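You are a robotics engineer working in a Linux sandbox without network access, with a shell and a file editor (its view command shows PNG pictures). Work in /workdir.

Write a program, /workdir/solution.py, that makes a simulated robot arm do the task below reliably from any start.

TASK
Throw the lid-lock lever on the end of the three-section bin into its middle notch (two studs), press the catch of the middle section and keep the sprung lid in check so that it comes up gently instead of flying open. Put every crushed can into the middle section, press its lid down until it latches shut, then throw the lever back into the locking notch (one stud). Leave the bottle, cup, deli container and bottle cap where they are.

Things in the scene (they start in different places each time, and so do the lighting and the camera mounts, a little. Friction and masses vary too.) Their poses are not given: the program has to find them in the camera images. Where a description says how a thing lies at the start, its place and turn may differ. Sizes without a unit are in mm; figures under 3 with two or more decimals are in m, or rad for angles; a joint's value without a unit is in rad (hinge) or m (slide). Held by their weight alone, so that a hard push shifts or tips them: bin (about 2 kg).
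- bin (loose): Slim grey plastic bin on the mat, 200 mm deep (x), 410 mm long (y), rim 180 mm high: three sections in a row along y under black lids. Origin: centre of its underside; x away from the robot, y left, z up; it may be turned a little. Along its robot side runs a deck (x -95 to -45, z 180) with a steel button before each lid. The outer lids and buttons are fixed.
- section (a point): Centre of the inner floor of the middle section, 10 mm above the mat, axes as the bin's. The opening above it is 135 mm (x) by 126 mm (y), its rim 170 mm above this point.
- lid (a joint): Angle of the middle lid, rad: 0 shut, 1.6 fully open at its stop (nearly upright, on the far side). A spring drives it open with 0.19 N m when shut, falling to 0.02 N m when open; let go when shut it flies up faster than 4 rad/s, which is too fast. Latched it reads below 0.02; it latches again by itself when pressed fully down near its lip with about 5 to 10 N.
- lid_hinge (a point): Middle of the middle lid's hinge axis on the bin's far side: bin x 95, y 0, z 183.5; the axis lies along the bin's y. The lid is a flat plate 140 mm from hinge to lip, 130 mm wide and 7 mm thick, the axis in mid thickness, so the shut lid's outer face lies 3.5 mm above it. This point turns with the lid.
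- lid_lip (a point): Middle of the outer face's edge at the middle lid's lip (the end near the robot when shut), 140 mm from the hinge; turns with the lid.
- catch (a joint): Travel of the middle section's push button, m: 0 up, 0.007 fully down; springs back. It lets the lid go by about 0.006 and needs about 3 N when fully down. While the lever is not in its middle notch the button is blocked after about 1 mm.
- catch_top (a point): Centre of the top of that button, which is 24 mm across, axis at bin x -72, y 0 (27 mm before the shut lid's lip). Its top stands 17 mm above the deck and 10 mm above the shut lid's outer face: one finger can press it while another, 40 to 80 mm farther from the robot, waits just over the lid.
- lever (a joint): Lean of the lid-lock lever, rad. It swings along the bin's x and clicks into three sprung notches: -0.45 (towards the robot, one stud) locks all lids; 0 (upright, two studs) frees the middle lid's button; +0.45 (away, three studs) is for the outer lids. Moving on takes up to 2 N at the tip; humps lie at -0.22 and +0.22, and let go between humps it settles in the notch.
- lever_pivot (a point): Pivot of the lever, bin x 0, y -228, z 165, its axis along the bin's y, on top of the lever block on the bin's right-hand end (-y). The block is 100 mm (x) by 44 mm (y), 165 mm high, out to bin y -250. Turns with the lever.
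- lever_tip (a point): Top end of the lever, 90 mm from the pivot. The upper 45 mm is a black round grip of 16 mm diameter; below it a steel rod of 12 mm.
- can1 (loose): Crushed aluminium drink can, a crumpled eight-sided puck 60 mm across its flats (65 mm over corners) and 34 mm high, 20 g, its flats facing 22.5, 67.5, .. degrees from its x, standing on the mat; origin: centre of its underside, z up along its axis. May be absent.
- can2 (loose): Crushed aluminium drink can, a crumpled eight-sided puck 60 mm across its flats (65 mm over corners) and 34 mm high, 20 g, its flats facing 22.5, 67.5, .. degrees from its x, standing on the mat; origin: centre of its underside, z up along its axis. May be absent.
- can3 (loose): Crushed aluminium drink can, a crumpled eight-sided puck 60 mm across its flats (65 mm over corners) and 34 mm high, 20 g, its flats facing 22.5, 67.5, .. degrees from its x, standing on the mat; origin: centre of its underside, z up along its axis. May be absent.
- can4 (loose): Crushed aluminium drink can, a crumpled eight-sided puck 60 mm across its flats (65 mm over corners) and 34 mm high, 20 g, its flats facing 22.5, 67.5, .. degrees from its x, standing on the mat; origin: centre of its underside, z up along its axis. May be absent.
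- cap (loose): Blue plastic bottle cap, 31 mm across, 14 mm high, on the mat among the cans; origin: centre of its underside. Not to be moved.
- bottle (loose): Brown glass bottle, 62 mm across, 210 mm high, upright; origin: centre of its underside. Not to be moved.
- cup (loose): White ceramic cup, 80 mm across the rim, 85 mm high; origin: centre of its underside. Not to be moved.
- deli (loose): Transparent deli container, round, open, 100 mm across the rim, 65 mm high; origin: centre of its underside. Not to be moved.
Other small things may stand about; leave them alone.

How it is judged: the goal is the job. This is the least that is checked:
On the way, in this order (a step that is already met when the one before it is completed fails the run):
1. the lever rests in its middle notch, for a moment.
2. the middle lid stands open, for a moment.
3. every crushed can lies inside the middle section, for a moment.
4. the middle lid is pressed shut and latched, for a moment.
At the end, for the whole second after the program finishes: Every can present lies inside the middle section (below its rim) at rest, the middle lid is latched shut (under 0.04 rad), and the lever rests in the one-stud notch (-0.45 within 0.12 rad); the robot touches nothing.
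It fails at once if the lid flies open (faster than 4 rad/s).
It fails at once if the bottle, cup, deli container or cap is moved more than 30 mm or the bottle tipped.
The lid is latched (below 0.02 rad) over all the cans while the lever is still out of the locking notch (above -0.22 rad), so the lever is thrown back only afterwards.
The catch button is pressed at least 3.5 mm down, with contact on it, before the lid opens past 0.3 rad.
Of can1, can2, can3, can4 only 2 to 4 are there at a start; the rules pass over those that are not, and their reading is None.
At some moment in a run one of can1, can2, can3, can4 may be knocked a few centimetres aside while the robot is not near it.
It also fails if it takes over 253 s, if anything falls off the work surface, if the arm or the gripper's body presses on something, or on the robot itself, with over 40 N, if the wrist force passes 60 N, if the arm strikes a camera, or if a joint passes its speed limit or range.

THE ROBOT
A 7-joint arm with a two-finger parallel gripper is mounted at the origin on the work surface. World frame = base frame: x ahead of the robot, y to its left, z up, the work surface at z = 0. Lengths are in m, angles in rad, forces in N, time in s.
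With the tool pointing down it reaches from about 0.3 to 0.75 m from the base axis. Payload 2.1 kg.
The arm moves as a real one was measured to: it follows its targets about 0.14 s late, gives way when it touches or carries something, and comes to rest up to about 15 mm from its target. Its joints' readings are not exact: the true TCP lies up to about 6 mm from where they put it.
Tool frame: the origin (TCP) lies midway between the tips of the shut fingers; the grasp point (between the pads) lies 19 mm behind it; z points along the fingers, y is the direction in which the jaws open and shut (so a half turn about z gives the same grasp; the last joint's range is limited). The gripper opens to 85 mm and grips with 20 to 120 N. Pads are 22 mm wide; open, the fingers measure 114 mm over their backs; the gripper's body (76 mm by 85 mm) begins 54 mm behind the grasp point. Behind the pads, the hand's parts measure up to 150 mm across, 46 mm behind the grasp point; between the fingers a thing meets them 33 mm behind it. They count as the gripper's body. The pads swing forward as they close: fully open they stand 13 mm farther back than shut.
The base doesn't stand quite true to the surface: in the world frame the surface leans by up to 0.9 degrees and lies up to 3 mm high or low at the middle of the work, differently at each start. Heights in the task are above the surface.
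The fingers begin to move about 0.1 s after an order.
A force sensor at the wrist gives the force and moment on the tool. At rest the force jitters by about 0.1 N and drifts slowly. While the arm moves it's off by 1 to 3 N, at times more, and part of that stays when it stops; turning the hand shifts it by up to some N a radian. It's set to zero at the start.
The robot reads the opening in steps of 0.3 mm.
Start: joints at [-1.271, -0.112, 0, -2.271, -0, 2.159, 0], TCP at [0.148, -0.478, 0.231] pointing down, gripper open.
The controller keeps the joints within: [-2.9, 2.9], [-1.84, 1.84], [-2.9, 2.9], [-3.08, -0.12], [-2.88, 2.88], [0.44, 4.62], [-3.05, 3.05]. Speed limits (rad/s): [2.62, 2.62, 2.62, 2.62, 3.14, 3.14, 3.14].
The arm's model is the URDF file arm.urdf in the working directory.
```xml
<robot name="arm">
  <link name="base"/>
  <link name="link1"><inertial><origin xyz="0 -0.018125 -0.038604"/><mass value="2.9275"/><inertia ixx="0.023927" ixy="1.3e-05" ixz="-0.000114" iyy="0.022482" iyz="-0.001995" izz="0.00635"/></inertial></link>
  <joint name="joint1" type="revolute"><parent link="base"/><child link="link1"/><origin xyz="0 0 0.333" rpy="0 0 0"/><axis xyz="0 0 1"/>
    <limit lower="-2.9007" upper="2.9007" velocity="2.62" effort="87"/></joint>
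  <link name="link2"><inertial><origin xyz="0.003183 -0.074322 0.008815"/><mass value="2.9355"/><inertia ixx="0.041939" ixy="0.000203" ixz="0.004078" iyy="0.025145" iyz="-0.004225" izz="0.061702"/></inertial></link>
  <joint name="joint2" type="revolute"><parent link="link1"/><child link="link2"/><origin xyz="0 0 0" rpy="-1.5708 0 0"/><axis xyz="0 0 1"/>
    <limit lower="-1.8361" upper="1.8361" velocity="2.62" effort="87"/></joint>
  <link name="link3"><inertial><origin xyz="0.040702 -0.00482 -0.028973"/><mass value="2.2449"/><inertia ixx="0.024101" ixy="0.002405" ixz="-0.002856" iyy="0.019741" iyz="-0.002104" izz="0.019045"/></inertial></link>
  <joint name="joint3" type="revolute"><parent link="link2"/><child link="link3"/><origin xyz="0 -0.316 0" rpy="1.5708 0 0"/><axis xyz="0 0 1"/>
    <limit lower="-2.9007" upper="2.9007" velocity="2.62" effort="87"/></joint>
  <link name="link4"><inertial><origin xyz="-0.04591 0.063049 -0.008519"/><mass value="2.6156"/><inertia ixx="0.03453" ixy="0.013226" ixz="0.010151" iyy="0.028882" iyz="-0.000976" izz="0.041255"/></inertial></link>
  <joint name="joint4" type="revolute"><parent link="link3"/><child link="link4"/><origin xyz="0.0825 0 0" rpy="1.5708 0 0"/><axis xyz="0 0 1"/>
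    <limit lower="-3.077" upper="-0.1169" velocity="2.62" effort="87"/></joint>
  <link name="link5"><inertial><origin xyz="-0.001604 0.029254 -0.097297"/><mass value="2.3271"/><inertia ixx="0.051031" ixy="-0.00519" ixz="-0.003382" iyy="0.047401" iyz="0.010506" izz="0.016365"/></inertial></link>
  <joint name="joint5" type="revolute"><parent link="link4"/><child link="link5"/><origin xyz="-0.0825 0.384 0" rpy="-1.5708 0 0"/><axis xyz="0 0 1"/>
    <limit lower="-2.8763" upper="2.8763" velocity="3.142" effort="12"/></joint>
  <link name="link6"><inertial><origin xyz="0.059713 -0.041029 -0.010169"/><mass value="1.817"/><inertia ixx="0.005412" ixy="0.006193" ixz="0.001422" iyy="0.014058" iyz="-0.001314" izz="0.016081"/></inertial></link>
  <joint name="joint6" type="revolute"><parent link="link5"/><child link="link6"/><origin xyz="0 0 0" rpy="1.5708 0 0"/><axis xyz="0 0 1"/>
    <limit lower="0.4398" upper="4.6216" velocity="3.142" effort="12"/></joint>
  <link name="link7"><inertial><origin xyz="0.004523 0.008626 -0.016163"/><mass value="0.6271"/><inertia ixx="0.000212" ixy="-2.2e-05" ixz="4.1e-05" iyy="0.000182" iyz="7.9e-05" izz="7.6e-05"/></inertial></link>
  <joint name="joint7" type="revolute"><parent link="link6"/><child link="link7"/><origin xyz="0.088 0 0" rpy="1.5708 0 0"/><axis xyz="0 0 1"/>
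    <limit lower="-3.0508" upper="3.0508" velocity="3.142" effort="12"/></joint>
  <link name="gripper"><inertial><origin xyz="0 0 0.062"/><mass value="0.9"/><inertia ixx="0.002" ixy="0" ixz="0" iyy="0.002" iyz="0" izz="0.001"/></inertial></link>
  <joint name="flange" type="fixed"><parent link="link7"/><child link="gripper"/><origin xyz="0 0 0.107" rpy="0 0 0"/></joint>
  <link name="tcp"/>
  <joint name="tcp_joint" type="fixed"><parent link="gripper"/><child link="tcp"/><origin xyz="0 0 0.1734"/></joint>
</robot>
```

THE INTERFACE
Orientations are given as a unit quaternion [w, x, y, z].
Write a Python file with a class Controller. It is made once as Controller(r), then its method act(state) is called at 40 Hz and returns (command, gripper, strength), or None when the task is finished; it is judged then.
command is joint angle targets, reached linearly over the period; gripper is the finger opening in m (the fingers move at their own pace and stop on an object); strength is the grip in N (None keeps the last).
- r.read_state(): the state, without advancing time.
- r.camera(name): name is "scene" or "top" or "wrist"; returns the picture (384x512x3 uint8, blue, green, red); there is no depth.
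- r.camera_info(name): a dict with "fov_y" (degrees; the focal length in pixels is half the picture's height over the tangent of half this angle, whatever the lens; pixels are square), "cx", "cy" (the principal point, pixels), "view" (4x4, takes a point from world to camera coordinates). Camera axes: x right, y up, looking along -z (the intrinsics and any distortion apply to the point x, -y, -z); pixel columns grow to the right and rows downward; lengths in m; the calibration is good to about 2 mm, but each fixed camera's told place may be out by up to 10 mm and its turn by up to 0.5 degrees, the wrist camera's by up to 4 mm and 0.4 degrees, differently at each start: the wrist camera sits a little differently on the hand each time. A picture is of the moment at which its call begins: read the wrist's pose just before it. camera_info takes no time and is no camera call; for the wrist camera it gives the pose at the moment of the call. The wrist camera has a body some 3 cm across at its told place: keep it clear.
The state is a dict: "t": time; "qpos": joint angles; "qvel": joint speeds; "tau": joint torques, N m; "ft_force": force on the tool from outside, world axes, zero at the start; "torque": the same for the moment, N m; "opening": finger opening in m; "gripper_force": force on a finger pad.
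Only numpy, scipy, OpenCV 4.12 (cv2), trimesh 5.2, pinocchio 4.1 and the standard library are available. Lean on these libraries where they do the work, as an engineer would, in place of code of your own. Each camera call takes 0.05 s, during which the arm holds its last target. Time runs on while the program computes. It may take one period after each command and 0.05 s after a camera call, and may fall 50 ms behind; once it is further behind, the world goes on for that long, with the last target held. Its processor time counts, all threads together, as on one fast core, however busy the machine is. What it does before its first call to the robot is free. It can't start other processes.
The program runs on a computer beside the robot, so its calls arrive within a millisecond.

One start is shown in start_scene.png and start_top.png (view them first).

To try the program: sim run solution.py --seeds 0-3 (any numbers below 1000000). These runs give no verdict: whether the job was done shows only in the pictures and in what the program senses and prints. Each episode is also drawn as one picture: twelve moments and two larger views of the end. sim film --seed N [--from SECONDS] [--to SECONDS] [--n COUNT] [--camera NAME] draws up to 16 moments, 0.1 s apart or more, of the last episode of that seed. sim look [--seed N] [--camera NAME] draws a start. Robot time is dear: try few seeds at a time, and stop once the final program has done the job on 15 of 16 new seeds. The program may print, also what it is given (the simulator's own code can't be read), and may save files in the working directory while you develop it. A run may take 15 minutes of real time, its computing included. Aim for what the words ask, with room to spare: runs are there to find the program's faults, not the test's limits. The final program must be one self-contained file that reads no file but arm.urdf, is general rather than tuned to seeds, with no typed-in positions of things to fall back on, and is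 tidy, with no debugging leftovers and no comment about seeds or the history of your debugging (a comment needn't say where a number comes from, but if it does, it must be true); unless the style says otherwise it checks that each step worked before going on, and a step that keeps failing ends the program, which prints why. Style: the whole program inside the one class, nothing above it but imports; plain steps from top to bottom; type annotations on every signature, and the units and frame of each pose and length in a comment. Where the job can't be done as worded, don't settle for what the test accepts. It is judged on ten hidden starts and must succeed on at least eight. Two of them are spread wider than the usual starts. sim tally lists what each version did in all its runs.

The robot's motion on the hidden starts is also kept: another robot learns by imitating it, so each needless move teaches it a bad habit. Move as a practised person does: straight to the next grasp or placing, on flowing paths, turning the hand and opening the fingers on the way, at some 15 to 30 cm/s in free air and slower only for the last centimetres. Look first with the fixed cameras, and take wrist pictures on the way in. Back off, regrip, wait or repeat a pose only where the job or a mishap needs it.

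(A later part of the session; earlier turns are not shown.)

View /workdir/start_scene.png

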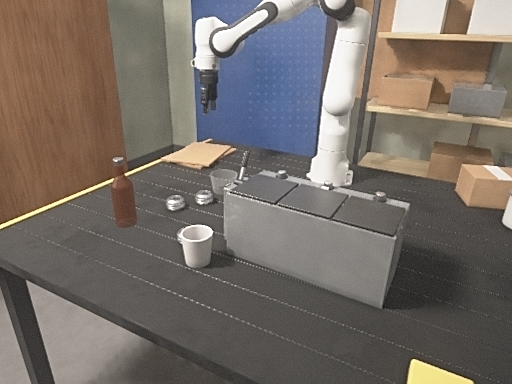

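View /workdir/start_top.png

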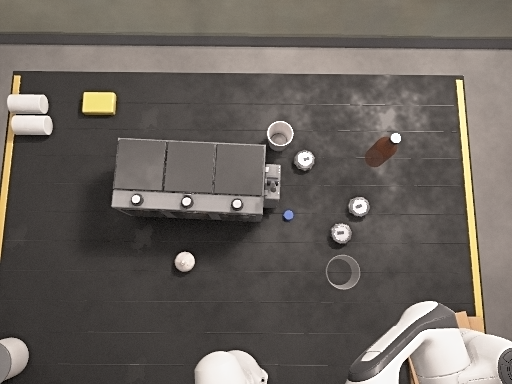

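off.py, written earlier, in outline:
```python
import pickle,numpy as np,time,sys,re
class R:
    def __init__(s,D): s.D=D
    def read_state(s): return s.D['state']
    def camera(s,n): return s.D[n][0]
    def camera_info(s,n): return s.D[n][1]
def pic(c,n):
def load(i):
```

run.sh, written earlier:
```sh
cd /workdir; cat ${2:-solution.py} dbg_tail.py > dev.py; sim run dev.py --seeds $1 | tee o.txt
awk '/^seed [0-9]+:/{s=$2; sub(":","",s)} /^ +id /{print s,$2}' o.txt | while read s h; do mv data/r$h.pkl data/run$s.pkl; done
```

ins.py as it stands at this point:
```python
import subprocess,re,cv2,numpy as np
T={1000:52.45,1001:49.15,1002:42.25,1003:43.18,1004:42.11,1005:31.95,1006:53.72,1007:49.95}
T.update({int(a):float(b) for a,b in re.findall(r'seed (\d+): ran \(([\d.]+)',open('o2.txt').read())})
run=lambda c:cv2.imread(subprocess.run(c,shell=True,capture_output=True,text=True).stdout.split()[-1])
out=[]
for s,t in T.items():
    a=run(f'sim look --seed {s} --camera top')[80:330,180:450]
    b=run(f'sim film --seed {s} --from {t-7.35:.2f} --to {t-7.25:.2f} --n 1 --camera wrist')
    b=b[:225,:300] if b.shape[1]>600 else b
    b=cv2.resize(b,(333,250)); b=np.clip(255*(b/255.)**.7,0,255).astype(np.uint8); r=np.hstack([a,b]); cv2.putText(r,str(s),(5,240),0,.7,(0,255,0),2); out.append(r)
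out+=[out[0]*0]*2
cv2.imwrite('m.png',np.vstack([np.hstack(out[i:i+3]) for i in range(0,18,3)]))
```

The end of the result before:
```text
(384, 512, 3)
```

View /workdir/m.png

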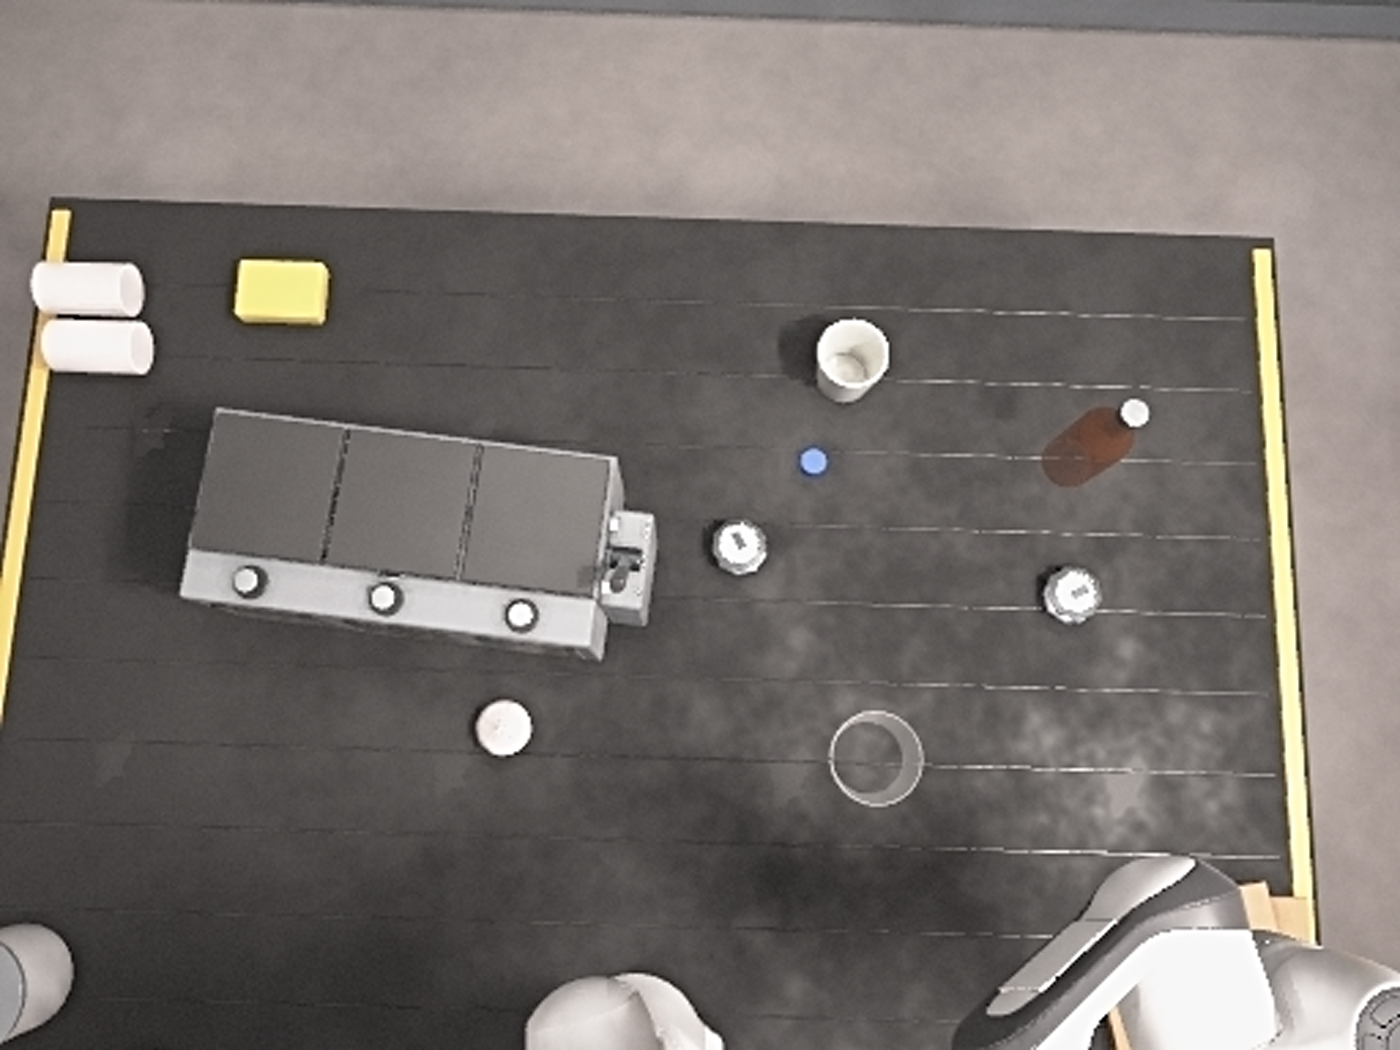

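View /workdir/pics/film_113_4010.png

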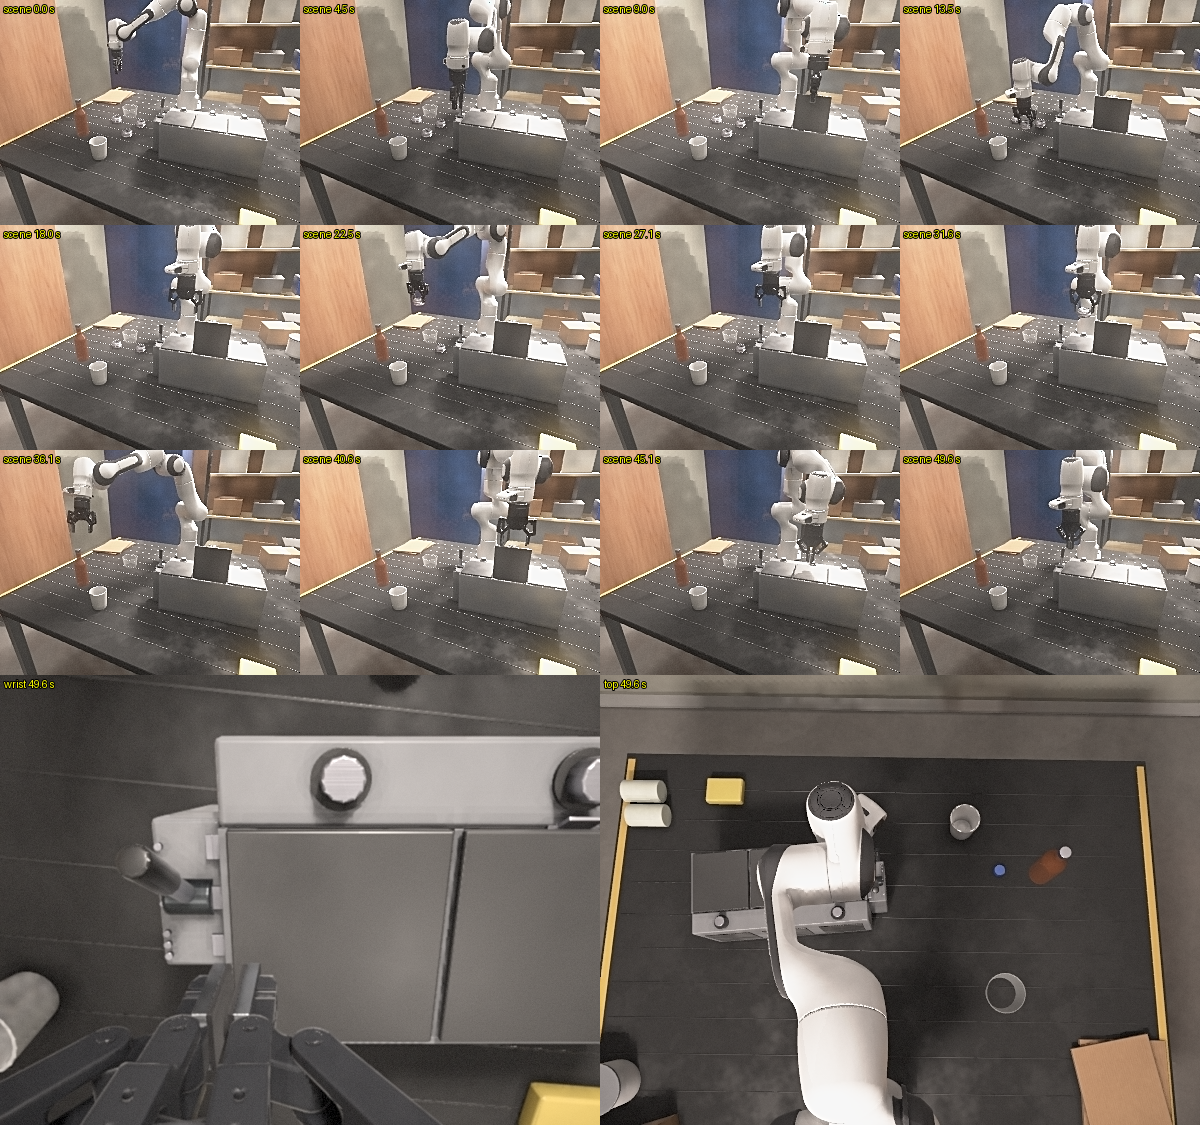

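```bash
cd /workdir; sim look --seed 4010 --camera top; sim film --seed 4010 --from 32 --to 41 --n 16; sim film --seed 4010 --from 32 --to 41 --n 16 --camera wrist
```

```text
picture: /workdir/pics/look_177.png
picture: /workdir/pics/part_35_4010.png
picture: /workdir/pics/part_36_4010.png
```

View /workdir/pics/look_177.png

View /workdir/pics/part_35_4010.png

View /workdir/pics/part_36_4010.png

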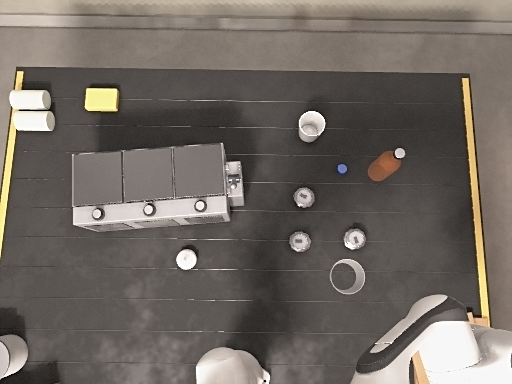

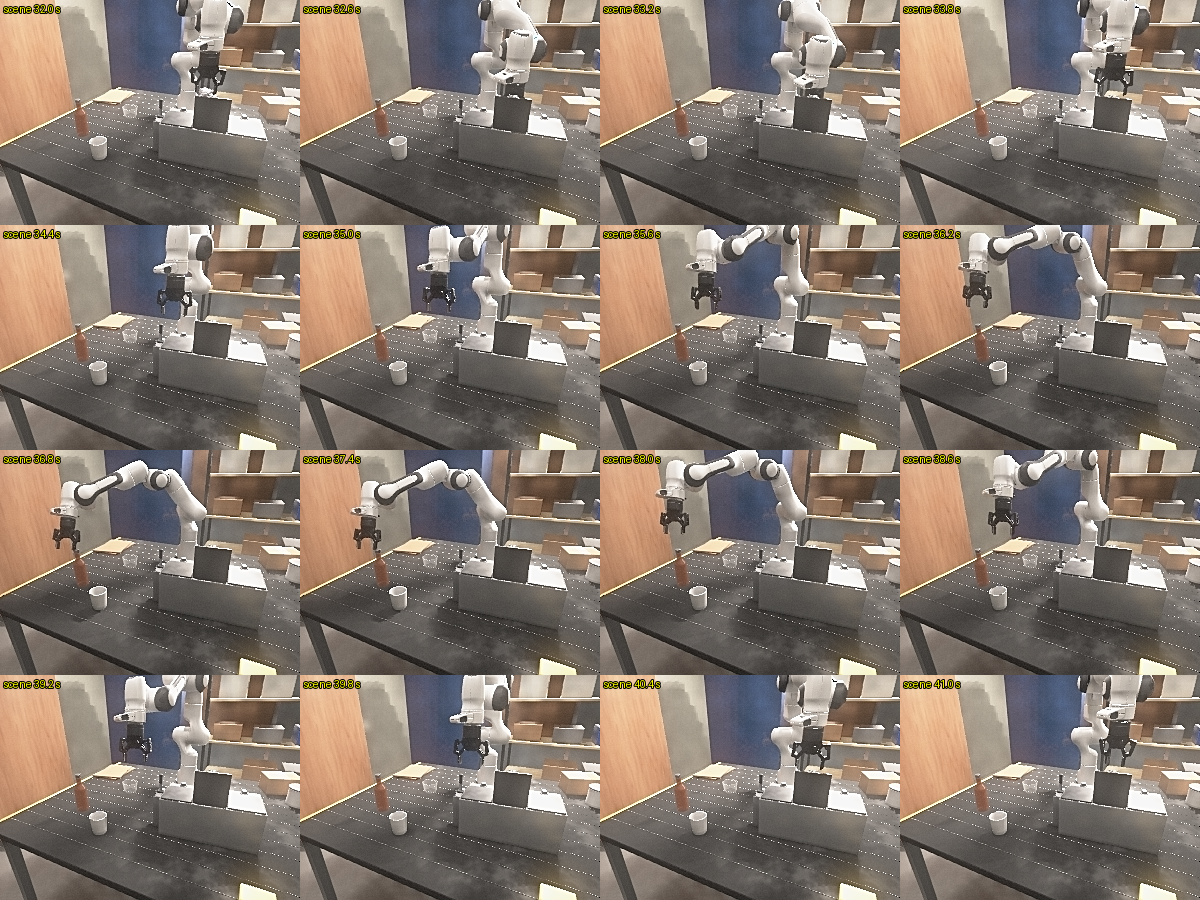

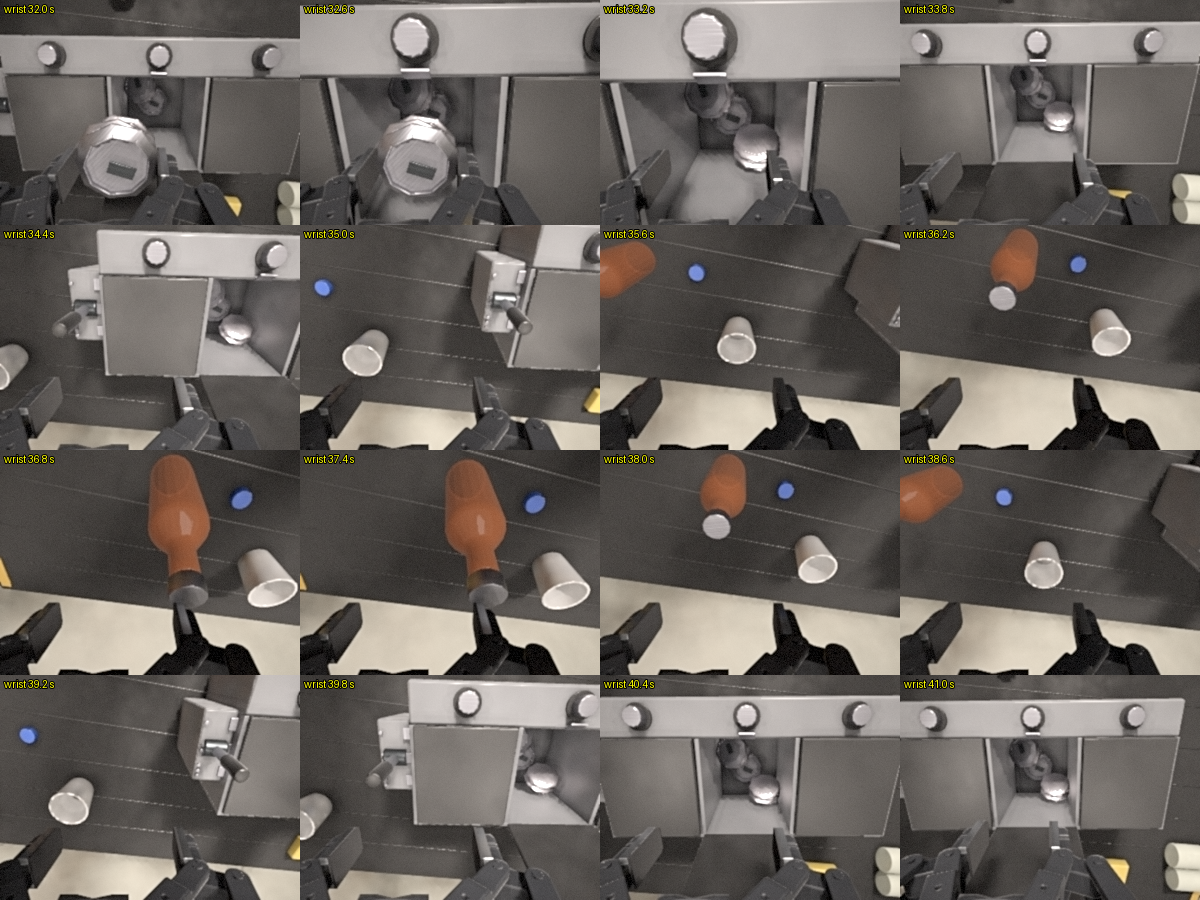

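```bash
cd /workdir; cat run.sh dbg_tail.py tr.py; bash run.sh 4010 2>&1 | tail -60
```

```text
cd /workdir; cat ${2:-solution.py} dbg_tail.py > dev.py; sim run dev.py --seeds $1 | tee o.txt
awk '/^seed [0-9]+:/{s=$2; sub(":","",s)} /^ +id /{print s,$2}' o.txt | while read s h; do mv data/r$h.pkl data/run$s.pkl; done

import pickle, gc
gc.disable()
_Base = Controller
class _R:
    def __init__(s, r): s.r=r; s.pics=[]
    def read_state(s): return s.r.read_state()
    def camera_info(s,n): return s.r.camera_info(n)
    def camera(s,n):
        st=s.r.read_state(); i=s.r.camera_info(n); im=s.r.camera(n); s.pics.append((n,st,i,im,s.c.bin.copy(),s.c.bin_yaw)); return im
class Controller(_Base):
    def __init__(s, r):
        s.id=int(r.camera_info('top')['view'][0][3]*1e6); s.log=[]
        R=_R(r); R.c=s; super().__init__(R)
    def p(s,*a): print('%.2f'%s.state['t'],*a)
    def find_round(s,pic,area,*a,**k):
        o=super().find_round(pic,area,*a,**k)
        if area[2]<.1: s.p('  sight',(o[:1,:2]-area[:2]).round(4),o[:2,2].round(2))
        return o
    def find_cans(s,top):
        old=[c.copy() for c in s.cans]; super().find_cans(top)
        s.p('cans',len(s.cans),'moved',[round(min(float(np.linalg.norm(c[:2]-o[:2])) for o in old),3) for c in s.cans] if old else '')
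    def choose_grasp(s):
        c,g=super().choose_grasp(); s.p('grasp',g.round(3),'room',s.clearance(g[None],c).round(3)); return c,g
    def holding(s):
        o=super().holding()
        if not o or abs(s.state['opening']-.06)>.002: s.p('holding',o,s.state['opening'])
        return o
    def insist(s,step,c):
        def w():
            o=yield from step()
            if not o: s.p('RETRY',c)
            return o
        yield from super().insist(w,c)
    def ease_off(s,t): s.p('press z',round(s.pose_now()[2],4),'F',s.state['ft_force'].round(1)); super().ease_off(t)
    def detail_behind_lid(s,p): o=super().detail_behind_lid(p); s.p('detail %.3f'%o); return o
    def act(s, st):
        try: out=super().act(st)
        except Exception:
            import traceback; print(traceback.format_exc()); out=None
        if out is None:
            pickle.dump((s.log,s.r.pics),open(f'data/r{s.id}.pkl','wb')); print('id',s.id)
        else: s.log.append((st,out,s.planned(st['t']-s.LAG),s.bin.copy(),s.bin_yaw))
        return out
import sys
from vis import *; from kin import *
log,pics=pickle.load(open(f'data/run{sys.argv[1]}.pkl','rb'))
a,b,k=float(sys.argv[2]),float(sys.argv[3]),int(sys.argv[4])
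for st,out,pl,bn,by in [l for l in log if a<=l[0]['t']<=b][::k]:
    T=fk(st['qpos']); R=pin.rpy.rpyToMatrix(0,0,by); J=pin.computeFrameJacobian(m,d,st['qpos'],f,pin.LOCAL_WORLD_ALIGNED)
    print('%.2f'%st['t'],((T[:3,3]-[*bn[:2],0])@R*1e3).round(1),'err',((T[:3,3]-pl[:3])@R*1e3).round(1),'lean',((T[:3,2]@R)[:2]*1e3).round(0),'v %.3f'%np.linalg.norm(J[:3]@st['qvel']),'F',(st['ft_force']@R).round(1),round(st['opening']*1e3,1))
seed 4010: ran (49.61 s, 0.38 s of it while the program computed)
  peaks (forces smoothed over 0.04 s; joint_speed as a share of its limit): {'wrist_N': 26.12, 'joint_speed': 0.44}
  printed:
    0.07 cans 4 moved 
    0.46 detail 0.047
    3.08   sight [[0.0043 0.0134]] [0.81 0.23]
    5.63   sight [[-0.0035  0.0016]] [0.6  0.27]
    7.76 press z 0.1877 F [-2.9 -2.6 14.6]
    9.56 detail 0.007
    9.63 cans 4 moved [0.014, 0.014, 0.014, 0.0]
    9.63 grasp [ 0.521 -0.191  0.009  0.009  0.     0.   ] room [0.06]
    11.83   sight [[ 0.0061 -0.003 ]] [0.91 0.28]
    12.16   sight [[-0.0006  0.0003]] [0.89 0.27]
    16.61 cans 3 moved [0.0, 0.0, 0.0]
    17.21 grasp [ 0.396 -0.339  0.009 -0.113  0.    -0.   ] room [0.04]
    19.96   sight [[ 0.0052 -0.0073]] [0.87 0.23]
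    20.28   sight [[-0.0012  0.0007]] [0.86 0.23]
    25.36 cans 2 moved [0.0, 0.0]
    25.96 grasp [ 0.387 -0.176  0.009  0.367  0.     0.   ] room [0.073]
    28.13   sight [[ 0.004  -0.0042]] [0.92 0.23]
    28.46   sight [[-0.0007  0.0003]] [0.89]
    32.91 cans 1 moved [0.0]
    33.51 grasp [ 0.64  -0.472  0.009  0.235  0.408  0.098] room [-0.024]
    36.71   sight [[-0.0236  0.0463]] [0.4]
    40.63 cans 0 moved 
    40.63 RETRY a can could not be brought to the bin
    44.23 press z 0.1825 F [-0.2 -3.  10.3]
    44.73   sight [[-0.0001  0.0009]] [0.83]
    id -58034
seed 4010 drawn, picture: /workdir/pics/film_114_4010.png
1 run
```

```bash
cd /workdir; python3 tr.py 4010 36 38 2 | cut -c1-170; cat > t8.py <<'E'
from off import *
import cv2
log,pics=pickle.load(open('data/run4010.pkl','rb'))
F=np.array([[l[0]['t'],*l[0]['ft_force']] for l in log]); n=np.linalg.norm(F[:,1:],axis=1); print(F[n>16])
c,top=ctl(pics[0]); c.bin[:]=0; c.find_bin(top); c.find_obstacles(top); print(c.posts)
sp=c.find_round(top,c.WORK_AREA,c.CAN_RIMS,.004,.06)[:10]
for s in sp: print(s,c.may_hold_can(s[:2]),c.hidden(top[1],s[:2]),c.can_heading(top,s[:2]))
im=cv2.resize(top[0],None,fx=3,fy=3,interpolation=cv2.INTER_CUBIC)
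for s in sp:
    p=top[1]@[s[0],s[1],.02,1]; cv2.circle(im,tuple(((p[:2]/p[2]+.5)*3).astype(int)),33,(0,255,0),1)
cv2.imwrite('m.png',im)
E
python3 t8.py
```

View /workdir/m.png

```text
36.01 [  50.  -597.5  299.6] err [0.  0.1 0. ] lean [336.  49.] v 0.271 F [ 0.8 -1.6 -0.2] 83.9
36.06 [  50.7 -610.9  299.6] err [0.  0.2 0.1] lean [343.  50.] v 0.270 F [ 1.7 -0.6 -0.6] 83.9
36.11 [  51.5 -624.4  299.6] err [-0.   0.2  0.1] lean [350.  51.] v 0.270 F [ 2.4 -1.9  0.2] 83.9
36.16 [  52.3 -637.8  299.5] err [-0.   0.2 -0. ] lean [358.  52.] v 0.268 F [ 1.4 -2.5  1.3] 83.9
36.21 [  53.  -651.3  298.5] err [-0.   0.2 -0.2] lean [365.  53.] v 0.272 F [ 0.9 -0.9  0.7] 83.9
36.26 [  53.8 -664.8  295.8] err [-0.1  0.2 -0.3] lean [372.  54.] v 0.279 F [ 1.  -1.6  1.2] 83.9
36.31 [  54.6 -678.2  290.9] err [-0.1  0.3 -0.3] lean [378.  56.] v 0.293 F [-1.5 -2.   1.9] 83.9
36.36 [  55.3 -691.   283.3] err [-0.1  0.3 -0.2] lean [385.  57.] v 0.302 F [ 0.9 -1.7  1.4] 83.9
36.41 [  55.9 -702.2  273.1] err [-0.1  0.5 -0.1] lean [391.  58.] v 0.304 F [-0.1 -1.3  1. ] 83.9
36.46 [  56.4 -711.3  261. ] err [-0.2  0.4  0. ] lean [395.  59.] v 0.303 F [ 0.2 -1.8  0.2] 83.9
36.51 [  56.7 -717.9  247.8] err [-0.2  0.2  0.1] lean [399.  60.] v 0.291 F [ 0.5 -1.4 -0.2] 83.9
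36.56 [  56.9 -722.   234.1] err [-0.3 -0.1 -0.1] lean [401.  60.] v 0.278 F [ 0.6 -1.3 -0.8] 83.9
36.61 [  57.1 -724.   220.5] err [-0.2 -0.5 -0.2] lean [402.  60.] v 0.272 F [ 0.6 -2.  -0.5] 83.9
36.66 [  57.3 -724.7  206.9] err [ 0.  -0.9 37.5] lean [402.  60.] v 0.271 F [ 0.3 -1.8 -1.3] 83.9
36.76 [  65.3 -727.8  204.8] err [ 8.  -4.  35.4] lean [435.  50.] v 0.014 F [-0.2 -1.3 17.2] 84.2
36.81 [  65.4 -727.8  204.8] err [ 8.1 -4.  35.4] lean [435.  50.] v 0.004 F [-0.1 -0.9 15.8] 84.2
36.86 [  65.4 -727.8  204.8] err [ 8.1 -4.  35.4] lean [435.  50.] v 0.001 F [-0.1 -1.  15.8] 84.2
36.91 [  65.4 -727.8  204.7] err [ 8.1 -3.9 35.3] lean [435.  50.] v 0.003 F [-0.1 -1.  16.7] 84.2
36.96 [  65.3 -727.8  204.6] err [ 8.  -3.9 35.3] lean [435.  50.] v 0.001 F [-0.1 -0.8 17.4] 84.2
37.01 [  65.3 -727.7  204.6] err [ 8.  -3.9 35.2] lean [435.  51.] v 0.004 F [-0.2 -1.  18.6] 84.2
37.06 [  65.3 -727.7  204.5] err [ 8.  -3.8 35.1] lean [435.  51.] v 0.003 F [-0.3 -0.9 19. ] 84.2
37.11 [  65.3 -727.7  204.5] err [ 8.  -3.8 35.1] lean [435.  51.] v 0.004 F [-0.2 -0.9 19.4] 84.2
37.16 [  65.3 -727.7  204.5] err [ 8.  -3.8 34.8] lean [435.  51.] v 0.003 F [ 0.1 -0.9 18.8] 84.2
37.21 [  65.3 -727.7  204.9] err [ 8.  -3.8 33.6] lean [435.  51.] v 0.008 F [ 0.1 -1.1 14.4] 84.2
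37.26 [  65.1 -727.   205.1] err [ 7.8 -3.1 30.1] lean [434.  53.] v 0.024 F [ 0.2 -1.  10.4] 84.2
37.31 [  64.5 -725.7  205.3] err [ 7.2 -1.9 23.9] lean [432.  57.] v 0.035 F [ 0.3 -1.2  6.8] 84.2
37.36 [  63.2 -724.3  205.4] err [ 5.9 -0.5 15.1] lean [427.  61.] v 0.045 F [ 1.1 -1.3  3.2] 84.2
37.41 [  61.2 -723.   205.6] err [3.9 0.8 4. ] lean [419.  66.] v 0.052 F [ 0.4 -1.2 -0.6] 83.9
37.46 [  59.2 -722.   206.8] err [ 1.9  1.9 -7.7] lean [411.  70.] v 0.055 F [ 0.2 -0.8 -1.5] 83.9
37.51 [  58.  -721.4  210. ] err [  0.7   2.5 -18. ] lean [404.  73.] v 0.093 F [ 0.4 -1.5 -1.7] 83.9
37.56 [  57.6 -721.4  216.1] err [  0.3   2.5 -25.4] lean [399.  76.] v 0.151 F [ 0.7 -1.3 -2.6] 83.9
37.61 [  57.9 -721.6  225.1] err [  0.6   2.2 -29.8] lean [396.  77.] v 0.208 F [ 0.4 -1.7 -2.8] 83.9
37.66 [  58.3 -721.2  236.5] err [  1.1   1.8 -31.3] lean [395.  77.] v 0.243 F [ 1.6 -2.6 -1.6] 83.9
37.71 [  58.5 -719.1  248.8] err [  1.4   1.3 -30.3] lean [393.  77.] v 0.254 F [ 1.5 -2.5 -0.2] 83.9
37.76 [  58.2 -714.8  260.7] err [  1.4   0.7 -27.3] lean [391.  75.] v 0.256 F [ 1.3 -0.8  0.6] 83.9
37.81 [  57.7 -707.9  271.4] err [  1.4  -0.1 -22.8] lean [389.  73.] v 0.251 F [ 1.9 -2.   2.1] 83.9
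37.86 [  56.8 -698.2  279.6] err [  1.1  -0.6 -18.2] lean [385.  70.] v 0.264 F [ 0.5 -2.8  1.2] 83.9
37.91 [  55.6 -686.1  285.1] err [  0.5  -0.7 -14.2] lean [379.  69.] v 0.276 F [-0.1 -1.5 -0.5] 83.9
37.96 [  54.3 -672.7  288.5] err [  0.   -0.7 -11.1] lean [372.  67.] v 0.280 F [ 1.  -1.4 -0.8] 83.9
[[36.733  0.494 -1.476 17.147]
 [36.758 -0.103 -1.264 17.19 ]
 [36.783  0.068 -0.858 16.163]
 [36.883 -0.024 -0.557 16.272]
 [36.908  0.03  -0.981 16.679]
 [36.933 -0.08  -0.898 17.282]
 [36.958 -0.029 -0.813 17.368]
 [36.983  0.046 -0.804 18.093]
 [37.008 -0.066 -1.057 18.558]
 [37.033 -0.114 -1.024 18.891]
 [37.058 -0.213 -0.891 18.954]
 [37.083 -0.055 -1.093 19.439]
 [37.108 -0.1   -0.873 19.434]
 [37.133  0.083 -0.852 19.535]
 [37.158  0.21  -0.838 18.778]
 [37.183  0.349 -1.241 16.792]]
[[ 0.599 -0.433  0.031  0.16 ]
 [ 0.599 -0.433  0.016  0.21 ]
 [ 0.73  -0.223  0.04   0.085]
 [ 0.282 -0.318  0.05   0.065]
 [ 0.61  -0.324  0.016  0.014]]
[ 0.517 -0.204  0.904] True False 1.1831695981487873
[ 0.392 -0.352  0.895] True False 0.2815563095455834
[ 0.383 -0.189  0.877] True False 1.5251470427756257
[0.327 0.147 0.842] True False None
[0.487 0.06  0.699] True True None
[0.827 0.631 0.648] False False None
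[0.452 0.465 0.611] True True None
[ 0.602 -0.433  0.6  ] False False None
[0.547 0.011 0.594] True True 1.1312906122129178
[0.596 0.016 0.592] True True -1.523362685975274
```

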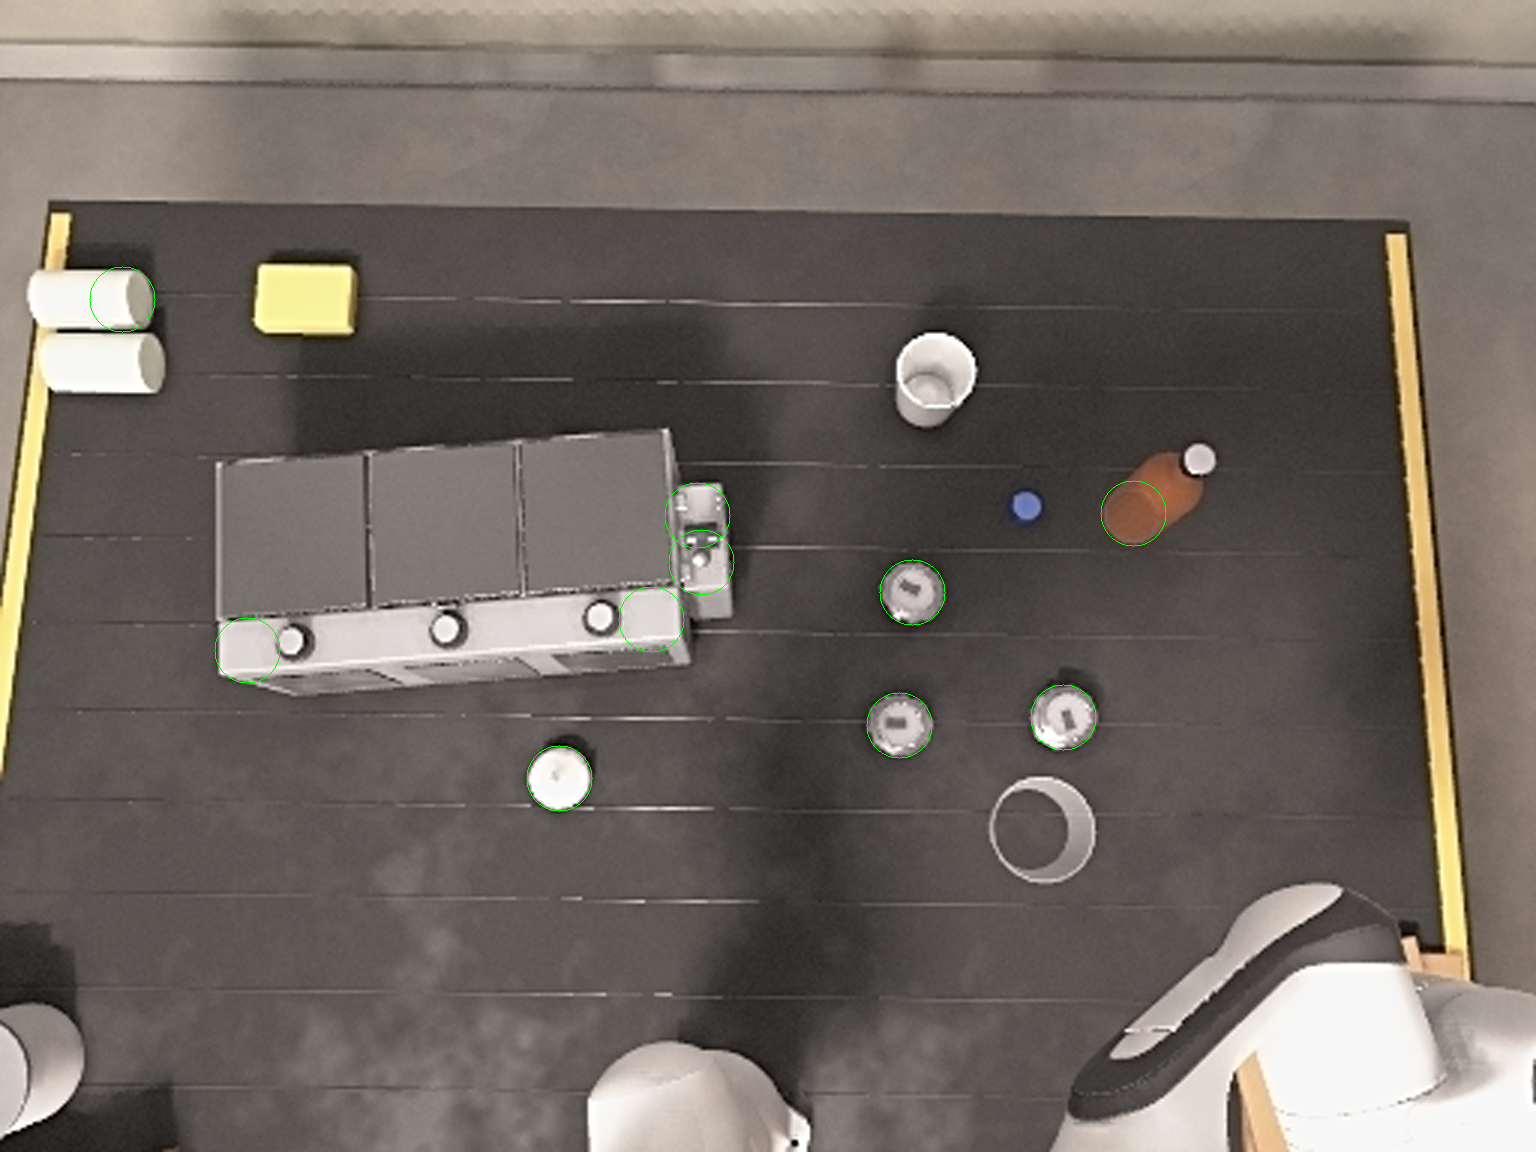

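```bash
cd /workdir; cat > t9.py <<'E'
import sys,subprocess,cv2,numpy as np,re
T=dict(re.findall(r'seed (\d+): ran \(([\d.]+)',open(sys.argv[1]).read()))
ims=[]
for s,t in T.items():
    p=subprocess.run(['sim','look','--seed',s,'--camera','top'],capture_output=True,text=True).stdout.split()[-1]
    im=cv2.imread(p)[60:340].copy(); cv2.putText(im,f'{s} {t}s',(5,270),0,.7,(0,255,0),2); ims.append(im)
cv2.imwrite('m.png',np.vstack([np.hstack(ims[i:i+4]) for i in range(0,16,4)]))
E
python3 t9.py o2.txt; ls looks | head -5; ls looks | wc -l; head -30 t7.py
```

View /workdir/m.png

```text
2000.png
2001.png
2002.png
2003.png
2004.png
136
from off import *
import cv2,glob
from vis import P,rect
items=[]
def feats(c,top,tag):
    n=0
    for s in c.find_round(top,c.WORK_AREA,c.CAN_RIMS,.004,.06):
        if s[2]<.45 or c.hidden(top[1],s[:2]): continue
        v=c.plan_view(top,(*s[:2],.03,.03),.034,.001); r=np.hypot(*np.mgrid[-30:31,-30:31])
        dark=cv2.morphologyEx(cv2.GaussianBlur(v,(0,0),1.5),cv2.MORPH_BLACKHAT,cv2.getStructuringElement(cv2.MORPH_ELLIPSE,(17,17)))*(r<18)
        d=np.sort(dark.ravel())[-60]; sh=np.median(v[r<16]); st=sh-np.median(v[abs(r-26)<3])
        C,_=rect(top[0],top[1],s[:2],.028,(.045,.045),.0008)
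        items.append(dict(tag=tag,xy=s[:2],fit=s[2],d=d,sh=np.exp(sh)-20,st=st,C=C))
c,top=load(2012); c.find_bin(top); c.find_cans(top); print(c.cans); feats(c,top,'p2012')
D=pickle.load(open('data/s3.pkl','rb')); cnt={}
for f in sorted(glob.glob('looks/*.png')):
    D['top']=(cv2.imread(f),D['top'][1]); c=Controller(R(D)); top=pic(c,'top')
    try: c.find_bin(top)
    except RuntimeError: print('no bin',f); continue
    c.find_cans(top); cnt[f[6:10]]=len(c.cans); feats(c,top,f[6:10])
print({k:v for k,v in cnt.items() if k[0]=='2' or v<2 or v>4})
for f in glob.glob('data/run[0-9]*.pkl'):
    for p in pickle.load(open(f,'rb'))[1][2:]:
        if p[0]=='top': c,top=ctl(p); feats(c,top,'r'+f[8:-4])
pickle.dump(items,open('data/items.pkl','wb'))
amb=[i for i in items if not(i['fit']>.8 and i['d']>.3) and (i['d']>.16 or (i['st']>.16 and i['sh']>215))]
amb.sort(key=lambda i:i['fit']); print(len(items),len(amb))
I=[]
for i in amb[:140]:
    C=i['C'].copy(); cv2.putText(C,'%s f%.2f'%(i['tag'],i['fit']),(0,10),0,.38,(0,255,0)); cv2.putText(C,'%.2f %.2f %d'%(i['d'],i['st'],i['sh']),(0,108),0,.38,(0,255,0)); I.append(C)
```

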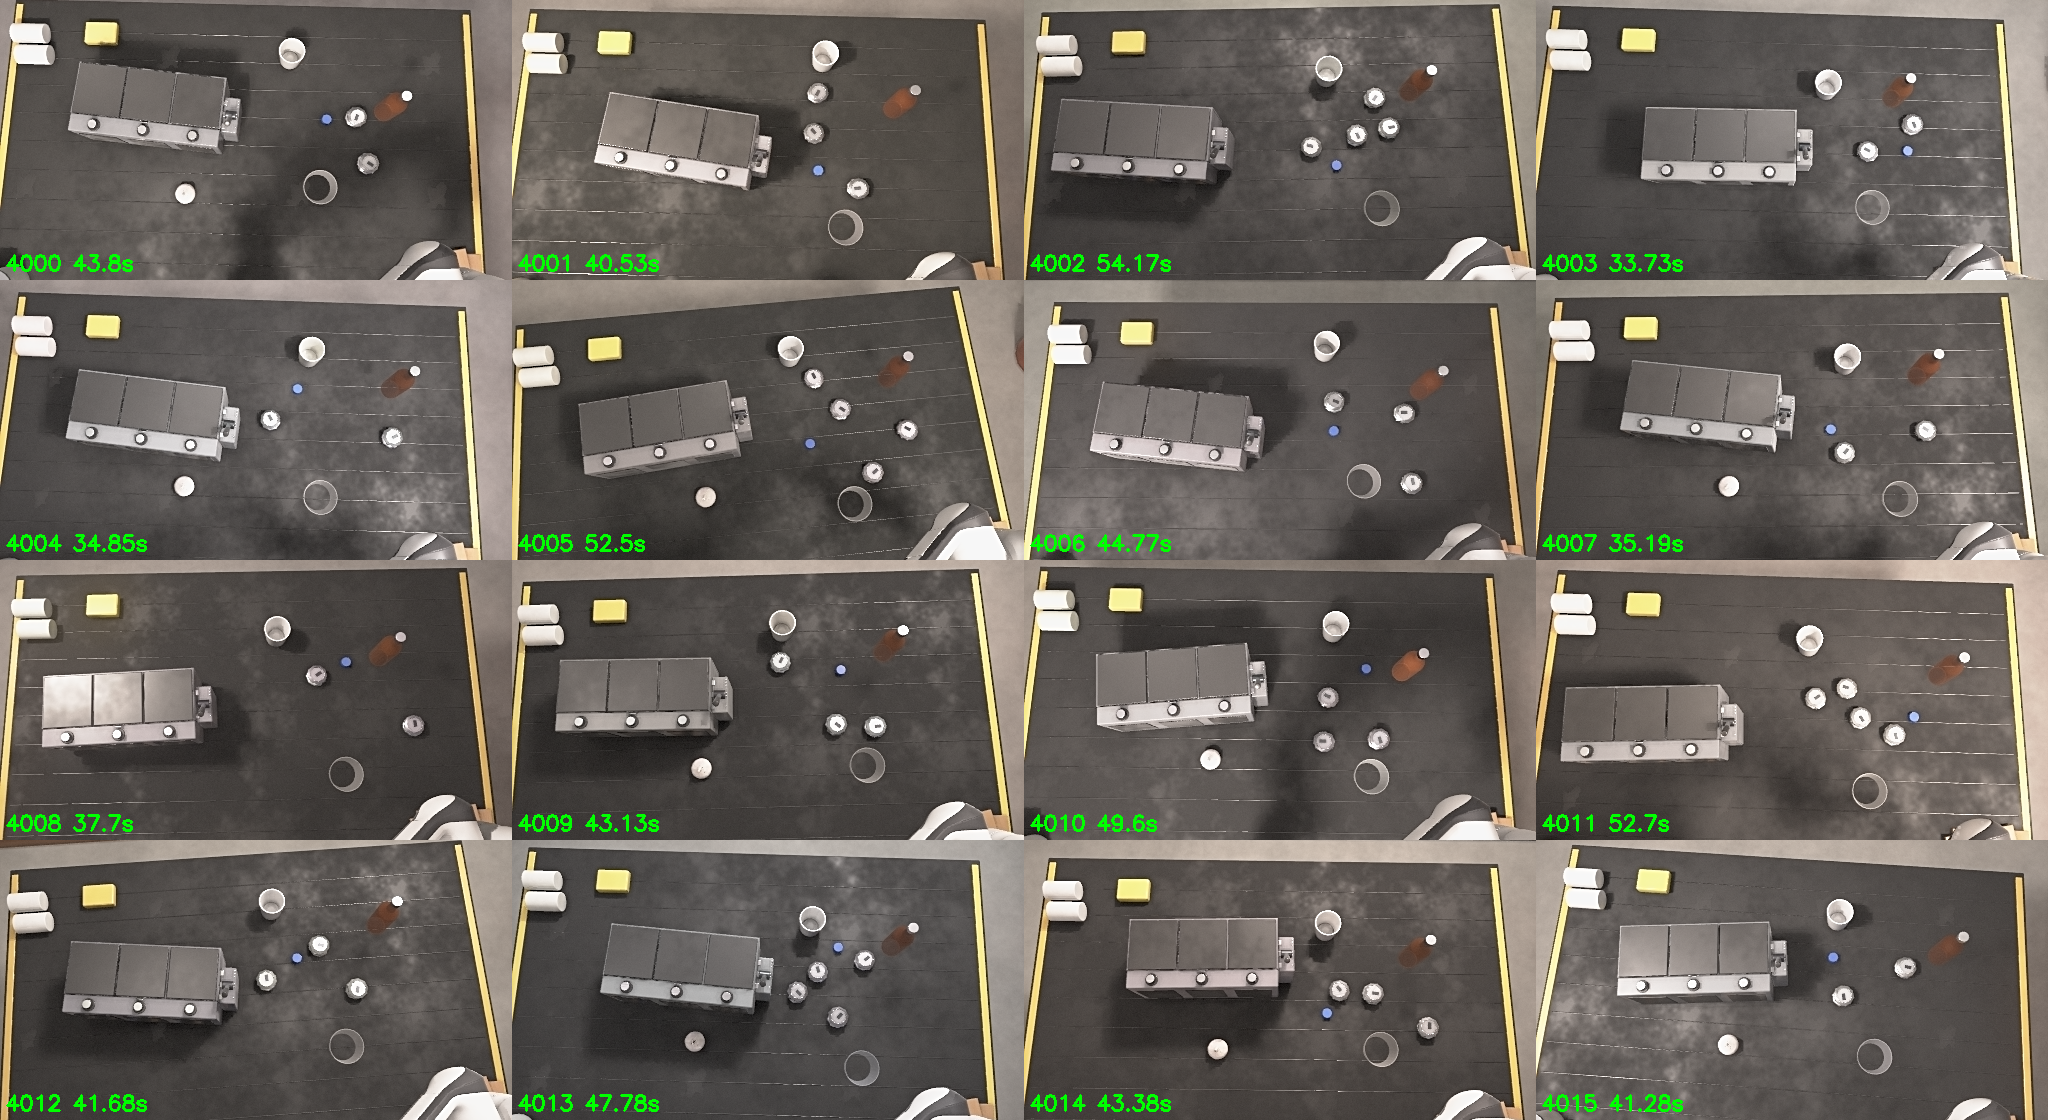

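```bash
cd /workdir; sim film --seed 4000 --from 9 --to 35 --n 16; sim film --seed 4015 --from 9 --to 33 --n 16
```

View /workdir/pics/part_37_4000.png

View /workdir/pics/part_38_4015.png

```text
picture: /workdir/pics/part_37_4000.png
picture: /workdir/pics/part_38_4015.png
```

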